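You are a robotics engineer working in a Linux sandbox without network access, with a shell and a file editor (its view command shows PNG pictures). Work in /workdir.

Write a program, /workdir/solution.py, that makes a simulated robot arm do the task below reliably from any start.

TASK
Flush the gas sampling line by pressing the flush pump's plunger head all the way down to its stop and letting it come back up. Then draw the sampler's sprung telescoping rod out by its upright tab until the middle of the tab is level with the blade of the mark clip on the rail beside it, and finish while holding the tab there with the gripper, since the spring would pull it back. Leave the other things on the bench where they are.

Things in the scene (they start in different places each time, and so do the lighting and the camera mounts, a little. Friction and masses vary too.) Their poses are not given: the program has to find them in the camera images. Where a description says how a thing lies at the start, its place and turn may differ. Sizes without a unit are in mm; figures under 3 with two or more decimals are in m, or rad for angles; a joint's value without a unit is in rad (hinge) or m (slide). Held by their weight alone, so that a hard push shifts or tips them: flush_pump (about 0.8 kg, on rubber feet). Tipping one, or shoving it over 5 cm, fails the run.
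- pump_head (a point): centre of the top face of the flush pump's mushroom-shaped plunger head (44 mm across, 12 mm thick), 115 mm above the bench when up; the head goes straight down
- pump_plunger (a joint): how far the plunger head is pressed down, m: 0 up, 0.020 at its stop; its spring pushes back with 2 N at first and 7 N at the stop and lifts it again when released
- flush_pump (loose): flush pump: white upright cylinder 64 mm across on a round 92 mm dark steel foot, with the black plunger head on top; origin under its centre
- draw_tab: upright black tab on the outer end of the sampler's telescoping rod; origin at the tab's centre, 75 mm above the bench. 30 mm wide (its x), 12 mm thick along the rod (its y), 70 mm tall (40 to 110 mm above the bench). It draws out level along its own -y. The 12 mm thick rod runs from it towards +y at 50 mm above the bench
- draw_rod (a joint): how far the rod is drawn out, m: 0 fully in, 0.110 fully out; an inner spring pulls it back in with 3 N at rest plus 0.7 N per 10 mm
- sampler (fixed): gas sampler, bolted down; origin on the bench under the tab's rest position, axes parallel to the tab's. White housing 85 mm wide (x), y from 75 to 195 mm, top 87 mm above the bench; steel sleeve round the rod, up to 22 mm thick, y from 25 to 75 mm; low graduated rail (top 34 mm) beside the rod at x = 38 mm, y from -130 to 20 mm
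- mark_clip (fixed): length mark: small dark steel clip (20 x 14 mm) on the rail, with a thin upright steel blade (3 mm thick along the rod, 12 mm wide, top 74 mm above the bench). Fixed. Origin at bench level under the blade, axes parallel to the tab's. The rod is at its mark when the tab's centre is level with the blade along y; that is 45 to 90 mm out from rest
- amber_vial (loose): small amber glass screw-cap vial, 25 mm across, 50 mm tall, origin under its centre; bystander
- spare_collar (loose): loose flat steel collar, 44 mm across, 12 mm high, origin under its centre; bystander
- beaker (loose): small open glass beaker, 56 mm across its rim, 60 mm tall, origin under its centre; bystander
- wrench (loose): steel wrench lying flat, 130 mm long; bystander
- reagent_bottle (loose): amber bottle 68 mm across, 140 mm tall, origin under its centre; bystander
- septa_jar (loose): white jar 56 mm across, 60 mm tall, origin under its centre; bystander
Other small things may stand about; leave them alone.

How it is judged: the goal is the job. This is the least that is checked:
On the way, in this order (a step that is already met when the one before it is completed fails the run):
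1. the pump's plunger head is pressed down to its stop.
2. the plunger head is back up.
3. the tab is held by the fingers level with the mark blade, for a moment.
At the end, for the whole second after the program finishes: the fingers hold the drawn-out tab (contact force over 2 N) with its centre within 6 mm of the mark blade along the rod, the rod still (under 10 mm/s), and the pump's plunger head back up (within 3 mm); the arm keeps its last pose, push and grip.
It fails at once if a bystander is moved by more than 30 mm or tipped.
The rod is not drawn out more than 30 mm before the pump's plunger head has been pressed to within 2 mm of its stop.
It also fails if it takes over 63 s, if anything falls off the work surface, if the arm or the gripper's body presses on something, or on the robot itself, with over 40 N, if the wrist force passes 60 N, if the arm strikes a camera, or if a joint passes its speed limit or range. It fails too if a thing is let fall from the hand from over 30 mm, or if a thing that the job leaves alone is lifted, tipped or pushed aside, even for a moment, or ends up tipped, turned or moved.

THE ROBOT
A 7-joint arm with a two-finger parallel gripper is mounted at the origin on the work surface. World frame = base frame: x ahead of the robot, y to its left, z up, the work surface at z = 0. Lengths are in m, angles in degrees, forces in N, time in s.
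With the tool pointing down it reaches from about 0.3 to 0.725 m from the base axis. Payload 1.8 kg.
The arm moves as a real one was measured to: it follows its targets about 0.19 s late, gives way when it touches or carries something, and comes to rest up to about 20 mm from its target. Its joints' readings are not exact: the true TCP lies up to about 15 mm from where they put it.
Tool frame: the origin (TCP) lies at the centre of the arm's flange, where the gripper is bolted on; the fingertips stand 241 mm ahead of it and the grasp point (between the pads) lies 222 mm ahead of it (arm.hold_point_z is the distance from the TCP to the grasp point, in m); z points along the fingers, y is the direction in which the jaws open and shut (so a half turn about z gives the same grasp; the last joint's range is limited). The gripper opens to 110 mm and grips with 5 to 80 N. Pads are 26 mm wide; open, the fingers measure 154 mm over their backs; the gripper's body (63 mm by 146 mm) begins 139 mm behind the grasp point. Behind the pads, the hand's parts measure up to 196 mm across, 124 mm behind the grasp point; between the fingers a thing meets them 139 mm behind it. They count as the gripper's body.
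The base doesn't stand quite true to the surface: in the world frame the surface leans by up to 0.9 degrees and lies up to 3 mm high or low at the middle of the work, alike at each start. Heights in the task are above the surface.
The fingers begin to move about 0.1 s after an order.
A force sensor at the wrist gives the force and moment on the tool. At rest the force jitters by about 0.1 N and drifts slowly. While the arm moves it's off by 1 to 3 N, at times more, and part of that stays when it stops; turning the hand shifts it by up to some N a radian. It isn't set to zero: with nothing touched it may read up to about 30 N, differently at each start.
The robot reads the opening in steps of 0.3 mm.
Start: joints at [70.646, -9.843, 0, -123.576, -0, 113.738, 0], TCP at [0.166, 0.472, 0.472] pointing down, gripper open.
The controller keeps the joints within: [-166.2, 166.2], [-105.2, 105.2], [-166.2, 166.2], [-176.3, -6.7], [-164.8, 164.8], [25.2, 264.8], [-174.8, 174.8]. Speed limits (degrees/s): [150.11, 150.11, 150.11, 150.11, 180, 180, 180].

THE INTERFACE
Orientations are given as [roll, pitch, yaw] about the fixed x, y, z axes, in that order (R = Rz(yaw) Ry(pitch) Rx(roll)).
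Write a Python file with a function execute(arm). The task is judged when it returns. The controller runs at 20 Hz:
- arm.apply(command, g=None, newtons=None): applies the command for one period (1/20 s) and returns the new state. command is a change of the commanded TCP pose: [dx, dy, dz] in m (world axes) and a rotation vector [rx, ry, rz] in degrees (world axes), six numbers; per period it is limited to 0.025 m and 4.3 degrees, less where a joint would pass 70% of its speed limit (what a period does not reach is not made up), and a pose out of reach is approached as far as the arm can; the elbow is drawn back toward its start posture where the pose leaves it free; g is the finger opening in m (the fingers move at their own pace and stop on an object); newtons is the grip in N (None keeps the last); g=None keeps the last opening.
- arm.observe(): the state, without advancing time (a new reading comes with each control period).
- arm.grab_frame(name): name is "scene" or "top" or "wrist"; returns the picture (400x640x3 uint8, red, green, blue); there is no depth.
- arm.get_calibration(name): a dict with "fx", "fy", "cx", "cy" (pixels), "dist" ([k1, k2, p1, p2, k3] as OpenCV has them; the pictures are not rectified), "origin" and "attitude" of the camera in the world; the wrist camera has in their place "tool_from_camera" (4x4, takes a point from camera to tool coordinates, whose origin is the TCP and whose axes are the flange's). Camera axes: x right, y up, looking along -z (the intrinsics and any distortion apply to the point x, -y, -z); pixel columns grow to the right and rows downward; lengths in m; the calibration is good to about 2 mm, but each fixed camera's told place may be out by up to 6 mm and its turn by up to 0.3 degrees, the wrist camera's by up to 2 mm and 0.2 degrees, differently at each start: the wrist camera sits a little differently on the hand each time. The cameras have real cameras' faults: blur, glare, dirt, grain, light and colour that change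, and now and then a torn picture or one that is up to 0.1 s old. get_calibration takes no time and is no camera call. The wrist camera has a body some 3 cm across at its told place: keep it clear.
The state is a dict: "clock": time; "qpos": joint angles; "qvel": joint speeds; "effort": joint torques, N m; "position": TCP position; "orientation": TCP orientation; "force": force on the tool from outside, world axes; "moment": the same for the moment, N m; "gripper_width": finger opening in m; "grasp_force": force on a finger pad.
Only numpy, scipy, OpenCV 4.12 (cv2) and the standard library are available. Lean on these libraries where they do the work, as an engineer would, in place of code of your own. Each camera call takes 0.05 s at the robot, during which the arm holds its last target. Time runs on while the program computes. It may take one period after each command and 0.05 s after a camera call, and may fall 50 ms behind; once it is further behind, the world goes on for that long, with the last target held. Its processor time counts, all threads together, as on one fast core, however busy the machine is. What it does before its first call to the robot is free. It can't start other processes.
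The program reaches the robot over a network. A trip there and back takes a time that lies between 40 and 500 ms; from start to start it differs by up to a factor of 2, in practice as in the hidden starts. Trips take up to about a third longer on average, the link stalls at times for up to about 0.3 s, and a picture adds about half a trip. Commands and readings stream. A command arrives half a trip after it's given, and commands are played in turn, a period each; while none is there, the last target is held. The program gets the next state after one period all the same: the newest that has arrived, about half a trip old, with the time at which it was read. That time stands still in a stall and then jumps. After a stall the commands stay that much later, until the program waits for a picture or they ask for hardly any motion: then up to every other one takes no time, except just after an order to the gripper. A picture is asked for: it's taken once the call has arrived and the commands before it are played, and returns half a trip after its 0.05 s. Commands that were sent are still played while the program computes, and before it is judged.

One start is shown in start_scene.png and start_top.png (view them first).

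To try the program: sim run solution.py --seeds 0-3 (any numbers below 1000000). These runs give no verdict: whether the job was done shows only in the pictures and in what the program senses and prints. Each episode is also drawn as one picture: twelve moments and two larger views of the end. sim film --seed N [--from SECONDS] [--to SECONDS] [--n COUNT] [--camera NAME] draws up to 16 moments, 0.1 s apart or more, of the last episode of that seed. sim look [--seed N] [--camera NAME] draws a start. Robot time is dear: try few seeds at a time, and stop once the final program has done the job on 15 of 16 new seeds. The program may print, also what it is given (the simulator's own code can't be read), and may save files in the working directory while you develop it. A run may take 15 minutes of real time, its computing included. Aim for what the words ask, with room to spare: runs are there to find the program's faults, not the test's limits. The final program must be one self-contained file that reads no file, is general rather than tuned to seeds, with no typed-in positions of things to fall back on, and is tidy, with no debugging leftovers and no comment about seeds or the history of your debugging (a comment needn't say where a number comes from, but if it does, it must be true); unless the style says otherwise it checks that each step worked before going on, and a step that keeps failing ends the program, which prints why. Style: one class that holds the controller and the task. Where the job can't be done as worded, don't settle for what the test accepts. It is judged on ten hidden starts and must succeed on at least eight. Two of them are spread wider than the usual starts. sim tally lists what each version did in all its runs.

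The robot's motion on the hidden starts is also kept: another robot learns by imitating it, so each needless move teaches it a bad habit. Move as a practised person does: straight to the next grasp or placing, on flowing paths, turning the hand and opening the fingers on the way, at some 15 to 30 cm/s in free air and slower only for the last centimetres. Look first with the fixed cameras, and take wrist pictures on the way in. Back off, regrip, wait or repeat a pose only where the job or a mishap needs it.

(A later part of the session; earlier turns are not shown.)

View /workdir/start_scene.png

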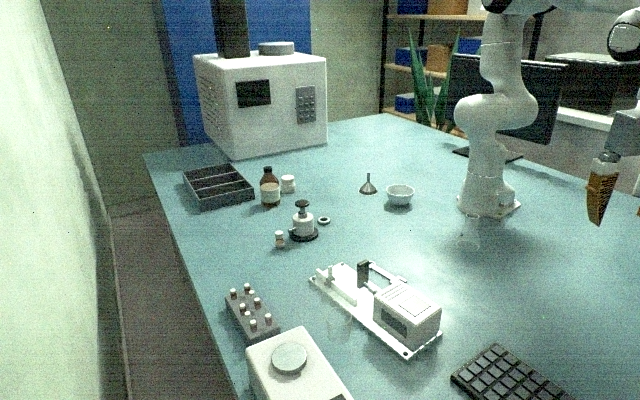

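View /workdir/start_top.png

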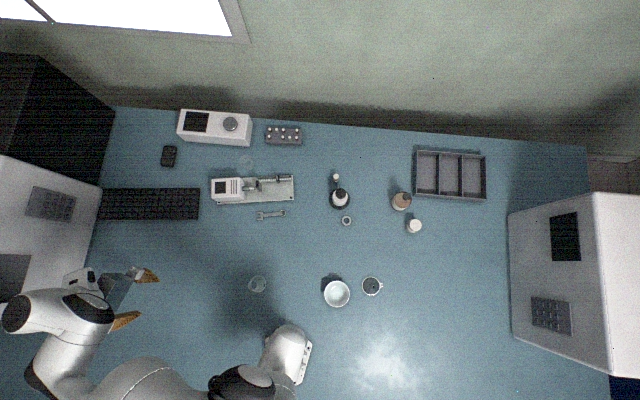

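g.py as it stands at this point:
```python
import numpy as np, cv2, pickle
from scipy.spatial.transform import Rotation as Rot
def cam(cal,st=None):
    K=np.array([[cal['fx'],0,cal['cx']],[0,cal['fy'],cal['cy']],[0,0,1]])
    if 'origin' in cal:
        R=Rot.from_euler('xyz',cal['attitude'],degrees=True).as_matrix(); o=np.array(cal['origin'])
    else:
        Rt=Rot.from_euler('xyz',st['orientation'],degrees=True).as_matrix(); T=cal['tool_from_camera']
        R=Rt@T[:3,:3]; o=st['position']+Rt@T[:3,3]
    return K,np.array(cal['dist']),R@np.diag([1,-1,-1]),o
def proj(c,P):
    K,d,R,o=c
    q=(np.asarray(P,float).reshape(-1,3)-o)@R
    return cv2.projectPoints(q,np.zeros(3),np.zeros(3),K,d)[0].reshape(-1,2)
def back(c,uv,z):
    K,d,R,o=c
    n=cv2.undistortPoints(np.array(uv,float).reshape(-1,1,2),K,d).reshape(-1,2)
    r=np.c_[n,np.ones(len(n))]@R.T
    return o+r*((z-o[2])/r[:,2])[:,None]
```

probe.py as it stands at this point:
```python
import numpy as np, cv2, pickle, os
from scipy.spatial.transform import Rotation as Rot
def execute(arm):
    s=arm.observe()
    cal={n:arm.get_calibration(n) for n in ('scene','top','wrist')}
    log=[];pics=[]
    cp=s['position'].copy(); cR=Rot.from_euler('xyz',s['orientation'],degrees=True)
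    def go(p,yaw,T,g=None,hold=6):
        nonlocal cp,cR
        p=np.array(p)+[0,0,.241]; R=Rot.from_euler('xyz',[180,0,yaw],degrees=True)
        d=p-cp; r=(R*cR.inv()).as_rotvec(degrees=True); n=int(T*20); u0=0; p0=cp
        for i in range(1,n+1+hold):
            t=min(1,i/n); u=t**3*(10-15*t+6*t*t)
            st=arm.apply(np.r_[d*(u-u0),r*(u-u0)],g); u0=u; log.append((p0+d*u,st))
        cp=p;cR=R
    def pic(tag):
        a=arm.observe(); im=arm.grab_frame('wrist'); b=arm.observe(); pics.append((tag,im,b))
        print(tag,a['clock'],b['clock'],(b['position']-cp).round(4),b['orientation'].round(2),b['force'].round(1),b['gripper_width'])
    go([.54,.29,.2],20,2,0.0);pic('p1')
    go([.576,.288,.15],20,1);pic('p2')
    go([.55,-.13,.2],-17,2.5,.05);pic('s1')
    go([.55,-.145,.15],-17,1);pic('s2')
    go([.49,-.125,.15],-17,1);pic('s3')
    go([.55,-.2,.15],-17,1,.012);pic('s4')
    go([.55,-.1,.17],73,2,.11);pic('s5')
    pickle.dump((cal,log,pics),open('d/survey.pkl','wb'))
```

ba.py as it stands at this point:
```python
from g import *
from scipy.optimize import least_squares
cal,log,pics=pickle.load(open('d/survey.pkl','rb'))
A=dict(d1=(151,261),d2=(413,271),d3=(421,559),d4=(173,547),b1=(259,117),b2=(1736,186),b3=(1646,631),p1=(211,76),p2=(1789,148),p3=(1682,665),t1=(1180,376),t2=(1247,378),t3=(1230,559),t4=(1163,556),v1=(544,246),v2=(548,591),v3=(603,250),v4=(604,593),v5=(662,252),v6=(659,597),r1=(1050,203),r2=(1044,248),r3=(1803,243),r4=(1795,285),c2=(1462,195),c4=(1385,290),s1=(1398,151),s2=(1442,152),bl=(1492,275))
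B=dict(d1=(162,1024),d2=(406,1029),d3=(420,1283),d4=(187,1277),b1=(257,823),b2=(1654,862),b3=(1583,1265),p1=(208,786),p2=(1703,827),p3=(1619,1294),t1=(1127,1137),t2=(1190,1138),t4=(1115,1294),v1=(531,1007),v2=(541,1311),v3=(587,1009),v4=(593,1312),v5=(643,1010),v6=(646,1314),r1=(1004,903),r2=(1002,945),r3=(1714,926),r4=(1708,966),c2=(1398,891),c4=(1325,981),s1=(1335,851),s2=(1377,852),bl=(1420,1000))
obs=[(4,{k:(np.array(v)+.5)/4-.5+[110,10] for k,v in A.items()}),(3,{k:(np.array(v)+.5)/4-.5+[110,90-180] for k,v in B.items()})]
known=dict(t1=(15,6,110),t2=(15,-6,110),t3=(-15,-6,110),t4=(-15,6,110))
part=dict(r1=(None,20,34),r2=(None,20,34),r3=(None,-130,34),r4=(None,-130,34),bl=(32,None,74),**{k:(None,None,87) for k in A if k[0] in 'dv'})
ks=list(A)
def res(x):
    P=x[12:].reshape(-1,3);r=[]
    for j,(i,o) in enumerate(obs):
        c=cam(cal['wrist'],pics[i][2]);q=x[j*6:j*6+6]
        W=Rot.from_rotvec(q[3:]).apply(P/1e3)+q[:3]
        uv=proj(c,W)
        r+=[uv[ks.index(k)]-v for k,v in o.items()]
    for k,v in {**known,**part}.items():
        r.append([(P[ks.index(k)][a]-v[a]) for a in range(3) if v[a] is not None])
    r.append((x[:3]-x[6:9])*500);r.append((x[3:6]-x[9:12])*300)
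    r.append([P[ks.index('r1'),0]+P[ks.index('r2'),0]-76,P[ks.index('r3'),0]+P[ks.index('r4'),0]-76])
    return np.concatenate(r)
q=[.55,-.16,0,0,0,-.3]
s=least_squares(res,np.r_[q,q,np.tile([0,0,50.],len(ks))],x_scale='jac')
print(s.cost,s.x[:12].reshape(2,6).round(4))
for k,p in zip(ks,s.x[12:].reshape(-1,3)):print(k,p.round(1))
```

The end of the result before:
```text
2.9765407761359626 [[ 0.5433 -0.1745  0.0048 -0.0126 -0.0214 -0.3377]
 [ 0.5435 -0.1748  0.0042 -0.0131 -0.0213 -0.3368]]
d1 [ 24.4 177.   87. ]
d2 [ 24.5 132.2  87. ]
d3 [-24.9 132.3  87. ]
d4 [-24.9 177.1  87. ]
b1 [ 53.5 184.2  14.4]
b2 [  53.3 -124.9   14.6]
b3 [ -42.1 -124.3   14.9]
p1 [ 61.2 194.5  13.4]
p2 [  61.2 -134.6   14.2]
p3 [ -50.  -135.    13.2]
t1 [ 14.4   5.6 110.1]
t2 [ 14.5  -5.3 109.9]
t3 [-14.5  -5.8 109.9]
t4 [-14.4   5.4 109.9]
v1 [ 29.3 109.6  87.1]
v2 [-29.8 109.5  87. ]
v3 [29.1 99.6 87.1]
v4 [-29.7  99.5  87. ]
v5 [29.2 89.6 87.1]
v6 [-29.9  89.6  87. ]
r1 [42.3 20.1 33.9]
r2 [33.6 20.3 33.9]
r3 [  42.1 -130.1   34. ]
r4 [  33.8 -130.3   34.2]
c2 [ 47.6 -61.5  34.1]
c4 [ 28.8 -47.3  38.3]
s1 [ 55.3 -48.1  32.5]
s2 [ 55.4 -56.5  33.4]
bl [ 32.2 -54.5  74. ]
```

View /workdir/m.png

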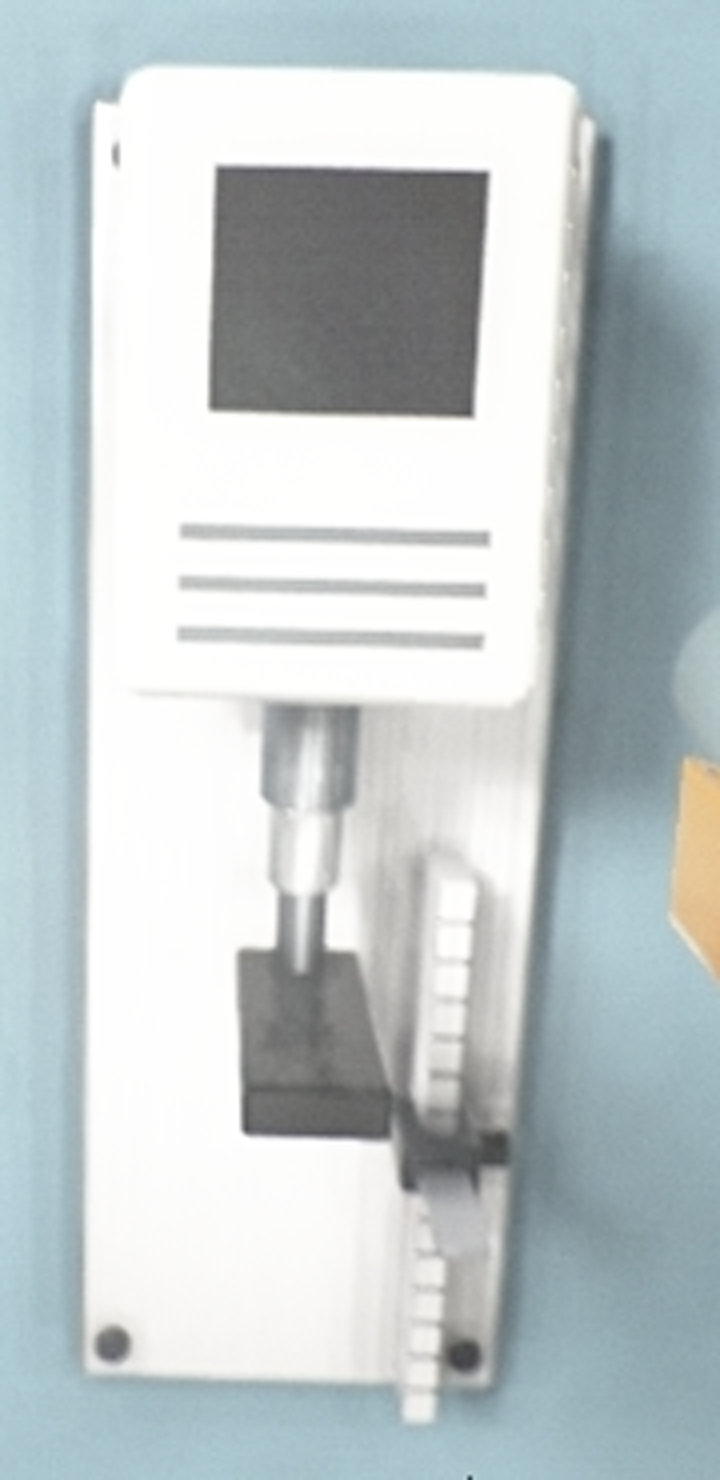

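```bash
cd /workdir; python3 - <<'E'
s=open('ba.py').read()
s=s.replace("known=dict","""C=dict(d1=(489,171),d2=(473,417),d3=(209,410),d4=(217,165),b2=(464,1355),b3=(112,1343),p1=(596,120),p2=(493,1388),p3=(86,1374),t1=(391,1092),t2=(391,1138),t3=(245,1134),t4=(243,1088),v1=(490,539),v2=(180,530),v3=(486,591),v4=(179,582),v5=(484,642),v6=(178,633),r1=(476,877),r2=(440,875),r3=(434,1422),r4=(403,1421),s1=(509,1133),s2=(508,1165),bl=(447,1255),c2=(481,1190),c4=(404,1150))
obs.append((6,{k:(np.array(v)+.5)/4-.5+[280,30] for k,v in C.items()}))
known=dict""").replace("x[12:]","x[18:]").replace("np.r_[q,q,","np.r_[q,q,q,").replace("x[:12].reshape(2,6)","x[:18].reshape(3,6)")
s=s.replace("    return np.conc","    r.append((x[:3]-x[12:15])*100);r.append((x[3:6]-x[15:18])*60)\n    return np.conc")
s+='''
# pump
for i in (1,):
  c=cam(cal['wrist'],pics[i][2]);f=lambda X,Y:[(X-780+.5)/6-.5+245,(Y-840+.5)/6-.5+90]
  for z in (.105,.11,.115,.12):
    a=back(c,[f(988,1440),f(1378,1430),f(1190,1241),f(1190,1625)],z);print(z,np.linalg.norm(a[0]-a[1]),np.linalg.norm(a[2]-a[3]),(a[2]+a[3])/2,(a[0]+a[1])/2)
  for z in (.06,.065,.07,.075,.08):
    a=back(c,[f(945,1330),f(1432,1330),f(1190,1095)],z);print('body',z,np.linalg.norm(a[0]-a[1]),a[2])
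  for z in (.01,.015,.02):
    a=back(c,[f(890,1240),f(1490,1240),f(1190,948)],z);print('foot',z,np.linalg.norm(a[0]-a[1]),a[2])
'''
open('ba.py','w').write(s)
E
python3 ba.py
python3 - <<'E'
from g import *
s,cal,fr=pickle.load(open('/workdir/d/p0.pkl','rb'))
c=cam(cal['scene']);t=cam(cal['top'])
f=lambda X,Y:[(X+.5)/6-.5+250,(Y-720+.5)/6-.5+170]
print(back(c,[f(951,1380)],.115), back(t,[[190+149/6-.4,140+335/6-.4]],.115))
p=back(c,[f(951,1380)],.115)[0]
im=cv2.resize(fr['scene'][0][265:345,370:440,::-1],None,fx=12,fy=12,interpolation=cv2.INTER_CUBIC)
a=np.linspace(0,2*np.pi,60)
for r,z in [(22,115),(22,103),(32,74),(32,12),(46,12),(46,0)]:
  uv=(proj(c,np.c_[p[0]+r/1e3*np.cos(a),p[1]+r/1e3*np.sin(a),a*0+z/1e3])-[370,265]+.5)*12
  cv2.polylines(im,[uv.astype(np.int32)],1,(0,0,255))
cv2.imwrite('/workdir/m.png',im)
E
```

View /workdir/m.png

```text
8.90427577850041 [[ 0.5434 -0.1741  0.0055 -0.0096 -0.0224 -0.3378]
 [ 0.5438 -0.1744  0.0049 -0.0101 -0.022  -0.3373]
 [ 0.5441 -0.1755  0.0052 -0.0164 -0.0222 -0.3367]]
d1 [ 24.5 176.3  87.1]
d2 [ 24.5 131.8  87. ]
d3 [-24.7 131.9  86.9]
d4 [-24.6 176.3  87.1]
b1 [ 53.4 183.3  14.4]
b2 [  53.2 -126.    13. ]
b3 [ -42.8 -125.6   12.8]
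p1 [ 61.1 193.7  13.2]
p2 [  61.1 -134.3   15.2]
p3 [ -49.9 -135.1   13.6]
t1 [ 14.3   5.5 110. ]
t2 [ 14.5  -5.2 109.6]
t3 [-14.3  -5.5 109.6]
t4 [-14.4   5.4 109.8]
v1 [ 29.3 109.2  87.2]
v2 [-29.6 109.2  87. ]
v3 [29.1 99.2 87.2]
v4 [-29.5  99.2  87. ]
v5 [29.3 89.2 87.3]
v6 [-29.6  89.2  87.1]
r1 [42.2 20.1 33.8]
r2 [33.6 20.3 33.8]
r3 [  42.  -130.3   34.1]
r4 [  33.8 -130.3   34.2]
c2 [ 47.8 -60.3  37.6]
c4 [ 28.7 -46.9  40.7]
s1 [ 55.3 -48.5  31.1]
s2 [ 55.5 -56.9  32. ]
bl [ 32.5 -54.2  74.3]
0.105 0.04486334510005058 0.04559876169918226 [0.5808821  0.31447096 0.105     ] [0.58086769 0.31530312 0.105     ]
0.11 0.04400690591868717 0.04472828344898181 [0.58207467 0.31488087 0.11      ] [0.58206054 0.31569714 0.11      ]
0.115 0.043150466737323936 0.04385780519878136 [0.58326725 0.31529077 0.115     ] [0.5832534  0.31609116 0.115     ]
0.12 0.04229402755596062 0.04298732694858102 [0.58445983 0.31570068 0.12      ] [0.58444625 0.31648519 0.12      ]
body 0.06 0.06487386802437323 [0.61351373 0.32580786 0.06      ]
body 0.065 0.06381700763059778 [0.61399985 0.32597298 0.065     ]
body 0.07 0.06276014723682236 [0.61448597 0.3261381  0.07      ]
body 0.075 0.061703286843046885 [0.61497209 0.32630322 0.075     ]
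body 0.08 0.060646426449271415 [0.61545821 0.32646833 0.08      ]
foot 0.01 0.09207019907350661 [0.629256   0.33130061 0.01      ]
foot 0.015 0.09078040375904954 [0.62945349 0.33136565 0.015     ]
foot 0.02 0.08949060844459247 [0.62965098 0.33143069 0.02      ]
[[0.56694809 0.3160236  0.115     ]] [[0.577088   0.31476286 0.115     ]]
```

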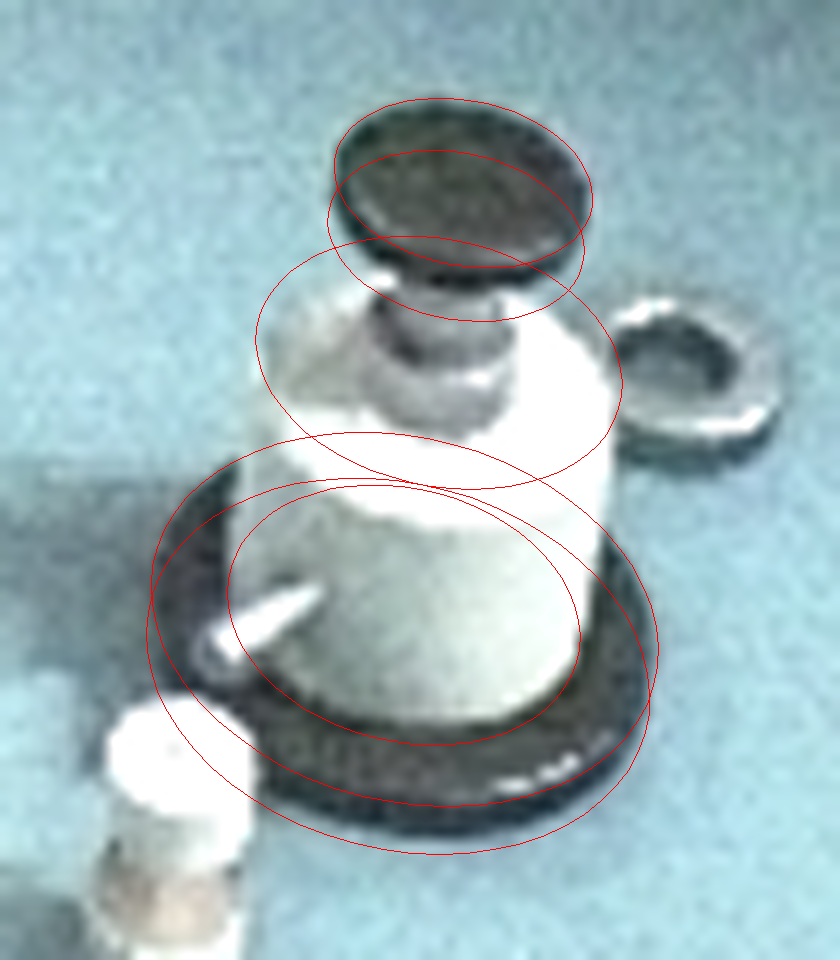

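```bash
cd /workdir; cat > probe.py <<'E'
import pickle, os
def execute(arm):
    cal={n:arm.get_calibration(n) for n in ('scene','top')}
    fr={n:arm.grab_frame(n) for n in cal}
    k=len([f for f in os.listdir('d') if f.startswith('f')])
    pickle.dump((cal,fr),open(f'd/f{k:02d}.pkl','wb')); print(k)
E
sim run probe.py --seeds 0-19 | grep -v peaks | tr '\n' ' ' | cut -c1-1500; ls d
cat > vision.py <<'E'
"""Flush the gas sampling line, then draw the sampler's rod to its mark and hold it there.

Things are found by matching the outlines of simple solid models with the edges in a picture:
roughly in the fixed cameras, then exactly in the wrist camera on the way in.
A pose is [x, y, z, roll, pitch, yaw] in m and rad.
"""
from collections import namedtuple
from itertools import product

import cv2
import numpy as np
from scipy.interpolate import BSpline
from scipy.ndimage import maximum_filter
from scipy.optimize import least_squares
from scipy.spatial.transform import Rotation

cv2.setNumThreads(1)

# ---------------------------------------------------------------------------------- models

# A part is a convex solid. Its tone tells how it stands out from what lies behind it; a MASK
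# only hides other parts. A model lists its parts from the farthest to the nearest.
Part = namedtuple("Part", "corners tone")
DARK, LIGHT, EITHER, MASK = 1, -1, 0, None


def block(x, y, z, tone, bevel=0.0):
    """A box with bevelled edges, from its extents in mm."""
    corners = np.array(list(product(x, y, z)), float)
    inward = bevel * np.sign(corners.mean(axis=0) - corners)
    return Part(np.vstack([corners + inward * keep for keep in 1 - np.eye(3)]) / 1000, tone)


def cylinder(radius, z, tone, centre=(0, 0)):
    """An upright cylinder, from its radius and extent in mm."""
    turn = np.linspace(0, 2 * np.pi, 24, endpoint=False)
    rim = centre + radius * np.c_[np.cos(turn), np.sin(turn)]
    return Part(np.array([[*p, height] for height in z for p in rim]) / 1000, tone)


def shifted(parts, offset):
    return [Part(part.corners + offset, part.tone) for part in parts]


def fingers(opening):
    """Masks for the two fingers in the tool frame, a little oversize."""
    profile = [(-1, 243), (3, 243), (28, 200), (48, 130), (48, 90), (-1, 90)]
    return [Part(np.array([[x, side * (500 * opening + y), z] for y, z in profile
                           for x in (-15, 15)]) / 1000, MASK) for side in (-1, 1)]


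PUMP_BASE = [cylinder(46, (2, 11), DARK), cylinder(32, (12, 68), LIGHT)]
PUMP_HEAD = [cylinder(21.7, (107, 113), DARK)]
PUMP = PUMP_BASE + PUMP_HEAD

SAMPLER_BODY = [
    block((-50, 61), (-135, 194), (13,), EITHER),                                  # base plate
    *[cylinder(4.7, (14,), DARK, at) for at in product((-42.5, 53.3), (-125.5, 184))],  # bolts
    block((33.7, 42.3), (-130, 20), (34,), EITHER),                                # rail
    block((-42.5, 42.5), (75, 195), (13, 87), EITHER, bevel=3),                    # housing
    block((-24.7, 24.7), (132, 176.5), (87,), DARK),                               # display
    *[block((-29.5, 29.5), (y - 1.5, y + 1.5), (87,), DARK) for y in (89.3, 99.3, 109.3)],
]
TAB = [block((-15, 15), (-6, 6), (40, 110), DARK, bevel=0.8)]
TAB_SIDE = [block((15,), (-6, 6), (40, 110), DARK)]
SAMPLER = SAMPLER_BODY + TAB
CLIP = [
    block((48, 55.5), (-4.3, 4.3), (29, 33), DARK),                                # thumb screw
    block((28, 48), (-7, 7), (30, 40), DARK, bevel=0.5),
    block((32, 44), (-1.5, 1.5), (40, 74), MASK),                                  # blade
]

# Both things have a dark patch of about this radius on top, by which they are first spotted.
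SPOT_RADIUS = 23
PUMP_SPOT = np.array([0, 0, 0.111])
SAMPLER_SPOT = np.array([0, 0.154, 0.087])

# ---------------------------------------------------------------------------------- vision

# matrix and origin make a pinhole camera; gradient is the picture's, edges the same with strong
# edges levelled to unit length; masks are polygons in which the fingers hide the scene.
View = namedtuple("View", "matrix origin gradient edges masks")
Outline = namedtuple("Outline", "points ahead tones")
Match = namedtuple("Match", "score pose")


def make_view(picture, calibration, rotation, origin, blur, hand=()):
    """Prepares a picture for matching; hand holds the parts, in the world, that block it."""
    lens = np.array([[calibration["fx"], 0, calibration["cx"]],
                     [0, calibration["fy"], calibration["cy"]], [0, 0, 1]])
    grey = cv2.cvtColor(picture, cv2.COLOR_RGB2GRAY).astype(np.float32)
    grey = cv2.GaussianBlur(cv2.undistort(grey, lens, np.array(calibration["dist"])), (0, 0), blur)
    gradient = np.dstack([cv2.Sobel(grey, -1, 1, 0), cv2.Sobel(grey, -1, 0, 1)]) / 8
    strength = cv2.magnitude(gradient[..., 0], gradient[..., 1])
    floor = 2 * np.median(strength[::4, ::4]) + 0.015 * grey + 0.1
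    edges = gradient / np.hypot(strength, floor)[..., None]
    view = View(lens @ np.diag([1, -1, -1]) @ rotation.T, origin, gradient, edges, [])
    view.masks.extend(cv2.convexHull(project(view, part.corners))[:, 0] for part in hand)
    return view


def project(view, points, poses=np.zeros(6)):
    """Pixels of a model's points for one pose or for many."""
    turn = view.matrix @ Rotation.from_euler("xyz", poses[..., 3:]).as_matrix()
    shift = (poses[..., :3] - view.origin) @ view.matrix.T
    rays = turn @ points.T + shift[..., None]
    return np.swapaxes(rays[..., :2, :] / rays[..., 2:, :], -1, -2).astype(np.float32)


def outline(view, parts, pose, spacing):
    """Points on the visible silhouettes of the parts, about spacing pixels apart."""
    height, width = view.edges.shape[:2]
    clear = np.zeros((height, width), np.uint8)
    clear[4:-4, 4:-4] = 1
    for mask in view.masks:
        cv2.fillConvexPoly(clear, np.rint(mask).astype(np.int32), 0)
    rows = []
    for part in reversed(parts):
        pixels = project(view, part.corners, pose)
        ring = cv2.convexHull(pixels, returnPoints=False)[:, 0]
        if part.tone is not MASK:
            ring = np.append(ring, ring[0])
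            run = np.r_[0, np.cumsum(np.linalg.norm(np.diff(pixels[ring], axis=0), axis=1))]
            at = np.arange(0.5, run[-1] - 0.1, min(spacing, run[-1] / 8))
            points, ahead = (np.c_[tuple(np.interp(s, run, c) for c in part.corners[ring].T)]
                             for s in (at, at + 0.1))
            column, row = np.rint(project(view, points, pose)).astype(int).T
            seen = clear[row.clip(0, height - 1), column.clip(0, width - 1)] > 0
            rows.append(np.c_[points, ahead, np.full(len(at), part.tone)][seen])
        cv2.fillConvexPoly(clear, np.rint(pixels[ring]).astype(np.int32), 0)
    rows = np.vstack(rows)
    return Outline(rows[:, :3], rows[:, 3:6], rows[:, 6])


def trace(view, line, poses):
    """Pixels of an outline, and its outward normals in the picture."""
    pixels = project(view, line.points, poses)
    along = project(view, line.ahead, poses) - pixels
    along /= np.hypot(along[..., :1], along[..., 1:]) + 1e-9
    return pixels, along[..., ::-1] * np.float32([1, -1])


def contrast(field, pixels, normals, tones):
    """A gradient field's part across an outline, positive where it suits the tone."""
    values = cv2.remap(field, np.ascontiguousarray(pixels), None, cv2.INTER_LINEAR)
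    across = values[..., 0] * normals[..., 0] + values[..., 1] * normals[..., 1]
    return np.where(tones == EITHER, 0.6 * np.abs(across), across * tones)


def scores(view, line, poses):
    """How well the outline lies on the picture's edges in each pose: 0 by chance, 1 at best."""
    if len(line.points) == 0:
        return np.zeros(len(poses))
    return contrast(view.edges, *trace(view, line, poses), line.tones).mean(axis=1)


def best_match(view, line, poses):
    found = scores(view, line, poses)
    return Match(found.max(), poses[found.argmax()])


def around(pose, reach, step, turns=(0,)):
    """Poses on a level grid about a pose, each also turned by the given degrees."""
    offsets = np.arange(-reach, reach + step / 2, step)
    grid = np.meshgrid(offsets, offsets, 0, 0, 0, np.radians(turns), indexing="ij")
    return pose + np.stack(grid, axis=-1).reshape(-1, 6)


def to_world(pose, points):
    return pose[:3] + Rotation.from_euler("xyz", pose[3:]).apply(points)


def dark_spots(view, height, count):
    """Bench positions under the best dark round patches at a height, within the arm's reach."""
    x, y = np.meshgrid(np.arange(0.2, 0.85, 0.006), np.arange(-0.65, 0.65, 0.006))
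    poses = np.c_[x.ravel(), y.ravel(), np.zeros((x.size, 4))]
    disc = [cylinder(SPOT_RADIUS, (1000 * height,), DARK)]
    found = scores(view, outline(view, disc, poses.mean(axis=0), 2.5), poses).reshape(x.shape)
    peaks = (found == maximum_filter(found, 7)) & (np.abs(np.hypot(x, y) - 0.55) < 0.28)
    return poses[np.argsort(-(found * peaks).ravel())[:count]]


def pump_candidates(view):
    return [best_match(view, outline(view, PUMP, pose, 2.5), around(pose, 0.006, 0.003))
            for pose in dark_spots(view, PUMP_SPOT[2], 20)]


def sampler_candidates(view):
    pivoted = shifted(SAMPLER, -SAMPLER_SPOT * [1, 1, 0])
    matches = []
    for pose in dark_spots(view, SAMPLER_SPOT[2], 10):
        score, pose = best_match(view, outline(view, pivoted, pose, 6),
                                 around(pose, 0.004, 0.004, range(-180, 180, 4)))
        matches.append(Match(score, np.r_[to_world(pose, -SAMPLER_SPOT * [1, 1, 0]), pose[3:]]))
    return matches


def confirm(views, parts, candidates, turns):
    """The candidate that all views agree on best, as one match per view."""
    tried = [[best_match(view, outline(view, parts, pose, 4), around(pose, 0.018, 0.003, turns))
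              for view in views]
             for _, pose in sorted(candidates, key=lambda match: -match.score)[:4]]
    return max(tried, key=lambda matches: sum(match.score for match in matches))


def refine(view, parts, guess, slack):
    """Fits a pose to the nearest edges; slack is how far each coordinate may be from guess."""
    pose = guess
    for reach in (5, 3, 2):
        line = outline(view, parts, pose, 4)
        if len(line.points) < 20:
            return Match(0.0, guess)
        pixels, normals = trace(view, line, pose)
        steps = np.arange(-reach, reach + 0.1, 0.25, dtype=np.float32)
        profile = contrast(view.gradient, pixels + steps[:, None, None] * normals, normals,
                           line.tones)
        edge = pixels + steps[profile.argmax(axis=0), None] * normals
        weight = contrast(view.edges, edge[None], normals, line.tones)[0].clip(0, 1)

        def misfit(change):
            gap = ((project(view, line.points, guess + change * slack) - edge) * normals).sum(1)
            return np.r_[weight * np.arcsinh(2 * gap), change]

        pose = guess + slack * least_squares(misfit, (pose - guess) / slack, diff_step=None,
                                             loss="soft_l1", max_nfev=8).x
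    return best_match(view, line, pose[None])


def slide_match(view, parts, pose, draws):
    """Score and best of the distances by which parts may be slid along the pose's -y."""
    draw = np.median(draws)
    for _ in range(2):
        line = outline(view, shifted(parts, [0, -draw, 0]), pose, 1.5)
        poses = np.tile(pose, (len(draws), 1))
        poses[:, :3] = to_world(pose, np.outer(draw - draws, [0, 1, 0]))
        found = scores(view, line, poses)
        draw = draws[found.argmax()]
    return found.max(), draw
E
python3 - <<'E'
s=open('/workdir/vision.py').read()
s=s.replace("return np.swapaxes(rays[..., :2, :] / rays[..., 2:, :], -1, -2).astype(np.float32)","return np.swapaxes(rays[..., :2, :] / rays[..., 2:, :], -1, -2)")
s=s.replace("cv2.convexHull(project(view, part.corners))[:, 0] for part in hand)","cv2.convexHull(np.float32(project(view, part.corners), order='C'))[:, 0] for part in hand)".replace("np.float32(project(view, part.corners), order='C')","for_cv(project(view, part.corners))"))
s=s.replace("cv2.convexHull(pixels, ","cv2.convexHull(for_cv(pixels), ").replace("np.ascontiguousarray(pixels)","for_cv(pixels)").replace(" diff_step=None,","")
s=s.replace("def make_view","def for_cv(pixels):\n    return np.ascontiguousarray(pixels, np.float32)\n\n\ndef make_view")
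open('/workdir/vision.py','w').write(s)
E
cat > tf.py <<'E'
from vision import *
import pickle,glob,time
def draw(im,view,parts,pose,f,col=(0,0,255),off=(0,0)):
    l=outline(view,parts,pose,2)
    for p in project(view,l.points,pose): cv2.circle(im,tuple(np.rint((p-off+.5)*f-.5).astype(int)),1,col,-1)
if __name__=='__main__':
  T=[]
  for f in sorted(glob.glob('d/f*.pkl')):
    cal,fr=pickle.load(open(f,'rb'));t=time.process_time()
    V=[make_view(fr[n],cal[n],Rotation.from_euler('xyz',cal[n]['attitude'],degrees=True).as_matrix(),cal[n]['origin'],1.0) for n in('top','scene')]
    pc=pump_candidates(V[0]);sc=sampler_candidates(V[0])
    p=confirm(V,PUMP,pc,(0,));s=confirm(V,SAMPLER,sc,(-2,0,2));t=time.process_time()-t
    o=lambda c:[(int(i),round(float(c[i].score),2)) for i in np.argsort([-m.score for m in c])[:2]]
    print(f[2:5],round(t,2),'P',o(pc),[round(float(m.score),2) for m in p],p[0].pose[:2].round(3),(1e3*(p[1].pose-p[0].pose)[:2]).round(),'S',o(sc),[round(float(m.score),2) for m in s],s[0].pose[:2].round(3),np.degrees(s[0].pose[5]).round(),(1e3*(s[1].pose-s[0].pose)[:2]).round())
    im=fr['top'][120:280,170:450,::-1];im=cv2.resize(im,None,fx=1.6,fy=1.6)
    draw(im,V[0],PUMP,p[0].pose,1.6,off=(170,120));draw(im,V[0],SAMPLER,s[0].pose,1.6,(0,255,0),(170,120));T.append(im)
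  cv2.imwrite('m.png',np.vstack([np.hstack(T[i:i+4]) for i in range(0,20,4)]))
E
python3 tf.py
```

View /workdir/m.png

```text
seed 0: ran (1.96 s)   printed:     3 seed 1: ran (1.81 s)   printed:     2 seed 2: ran (1.77 s)   printed:     1 seed 3: ran (1.84 s)   printed:     0 seed 4: ran (1.91 s)   printed:     5 seed 5: ran (1.77 s)   printed:     4 seed 6: ran (1.97 s)   printed:     6 seed 7: ran (1.89 s)   printed:     7 seed 8: ran (2.0 s)   printed:     8 seed 9: ran (1.92 s)   printed:     9 seed 10: ran (2.02 s)   printed:     11 seed 11: ran (1.86 s)   printed:     10 seed 12: ran (2.09 s)   printed:     12 seed 13: ran (2.06 s)   printed:     13 seed 14: ran (2.07 s)   printed:     14 seed 15: ran (1.91 s)   printed:     15 seed 16: ran (1.96 s)   printed:     16 seed 17: ran (1.88 s)   printed:     17 seed 18: ran (1.79 s)   printed:     18 seed 19: ran (1.82 s)   printed:     19 20 run 
f00.pkl
f01.pkl
f02.pkl
f03.pkl
f04.pkl
f05.pkl
f06.pkl
f07.pkl
f08.pkl
f09.pkl
f10.pkl
f11.pkl
f12.pkl
f13.pkl
f14.pkl
f15.pkl
f16.pkl
f17.pkl
f18.pkl
f19.pkl
p0.pkl
survey.pkl
f00 0.25 P [(1, 0.83), (4, 0.37)] [0.83, 0.88] [ 0.623 -0.248] [ 3. 15.] S [(0, 0.46), (6, 0.28)] [0.49, 0.58] [0.597 0.186] 0.0 [6. 9.]
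f01 0.25 P [(1, 0.69), (18, 0.47)] [0.7, 0.86] [0.605 0.289] [-3.  9.] S [(0, 0.44), (1, 0.25)] [0.47, 0.42] [ 0.584 -0.223] -16.0 [-3. 15.]
f02 0.24 P [(1, 0.87), (4, 0.51)] [0.86, 0.82] [ 0.62  -0.212] [9. 9.] S [(0, 0.44), (7, 0.29)] [0.52, 0.55] [0.514 0.169] -8.0 [15.  0.]
f03 0.25 P [(1, 0.81), (6, 0.55)] [0.81, 0.81] [0.578 0.319] [-12.  -3.] S [(1, 0.48), (9, 0.29)] [0.5, 0.45] [ 0.537 -0.165] -20.0 [-12.  -3.]
f04 0.25 P [(1, 0.85), (3, 0.63)] [0.84, 0.84] [ 0.668 -0.146] [3. 0.] S [(0, 0.44), (6, 0.34)] [0.5, 0.53] [0.577 0.118] -8.0 [ 6. -3.]
f05 0.24 P [(1, 0.84), (3, 0.57)] [0.88, 0.84] [0.629 0.103] [6. 3.] S [(1, 0.46), (3, 0.26)] [0.48, 0.45] [ 0.574 -0.248] -16.0 [6. 0.]
f06 0.25 P [(0, 0.89), (5, 0.29)] [0.89, 0.81] [0.509 0.283] [12.  6.] S [(1, 0.49), (6, 0.27)] [0.49, 0.45] [ 0.609 -0.11 ] -4.0 [9. 3.]
f07 0.26 P [(2, 0.78), (5, 0.45)] [0.78, 0.87] [ 0.539 -0.119] [ 0. 12.] S [(0, 0.46), (8, 0.27)] [0.48, 0.6] [0.544 0.22 ] -12.0 [0. 6.]
f08 0.25 P [(1, 0.89), (3, 0.52)] [0.89, 0.36] [0.554 0.274] [ 6. 18.] S [(1, 0.5), (8, 0.29)] [0.51, 0.34] [ 0.592 -0.015] 12.0 [6. 6.]
f09 0.25 P [(1, 0.83), (4, 0.45)] [0.85, 0.71] [ 0.653 -0.113] [-6.  6.] S [(0, 0.41), (6, 0.26)] [0.44, 0.53] [0.538 0.147] 12.0 [-6.  6.]
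f10 0.25 P [(1, 0.85), (3, 0.46)] [0.86, 0.43] [0.473 0.217] [15.  9.] S [(0, 0.4), (3, 0.3)] [0.47, 0.45] [ 0.556 -0.206] -18.0 [ 6. -6.]
f11 0.26 P [(4, 0.84), (6, 0.4)] [0.85, 0.88] [ 0.497 -0.116] [ 3. 12.] S [(0, 0.42), (6, 0.32)] [0.52, 0.51] [0.476 0.135] -14.0 [6. 9.]
f12 0.26 P [(2, 0.86), (10, 0.48)] [0.81, 0.78] [ 0.581 -0.122] [0. 0.] S [(0, 0.46), (3, 0.3)] [0.5, 0.47] [0.503 0.093] -14.0 [3. 3.]
f13 0.26 P [(0, 0.85), (8, 0.54)] [0.78, 0.9] [ 0.704 -0.113] [-9. -3.] S [(4, 0.34), (5, 0.25)] [0.45, 0.53] [0.393 0.209] -10.0 [-3.  3.]
f14 0.26 P [(2, 0.79), (0, 0.42)] [0.78, 0.72] [ 0.524 -0.257] [ 9. 12.] S [(0, 0.43), (6, 0.29)] [0.46, 0.56] [0.611 0.147] 14.0 [9. 3.]
f15 0.26 P [(5, 0.74), (2, 0.44)] [0.74, 0.69] [ 0.488 -0.068] [ 3. 15.] S [(0, 0.44), (2, 0.31)] [0.48, 0.56] [0.602 0.175] -16.0 [3. 3.]
f16 0.26 P [(1, 0.86), (3, 0.46)] [0.82, 0.37] [ 0.653 -0.17 ] [ 3. 18.] S [(0, 0.43), (8, 0.25)] [0.46, 0.54] [0.434 0.172] 6.0 [15. 18.]
f17 0.26 P [(2, 0.8), (1, 0.34)] [0.81, 0.82] [0.446 0.145] [12. -3.] S [(0, 0.48), (6, 0.36)] [0.51, 0.49] [ 0.587 -0.147] 16.0 [12. -6.]
f18 0.26 P [(4, 0.83), (8, 0.48)] [0.81, 0.85] [ 0.407 -0.317] [ 0. 18.] S [(0, 0.48), (9, 0.33)] [0.49, 0.5] [0.543 0.094] -4.0 [6. 9.]
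f19 0.26 P [(5, 0.77), (2, 0.54)] [0.8, 0.48] [ 0.536 -0.152] [0. 3.] S [(0, 0.45), (6, 0.27)] [0.47, 0.51] [0.564 0.162] 2.0 [-3.  0.]
```

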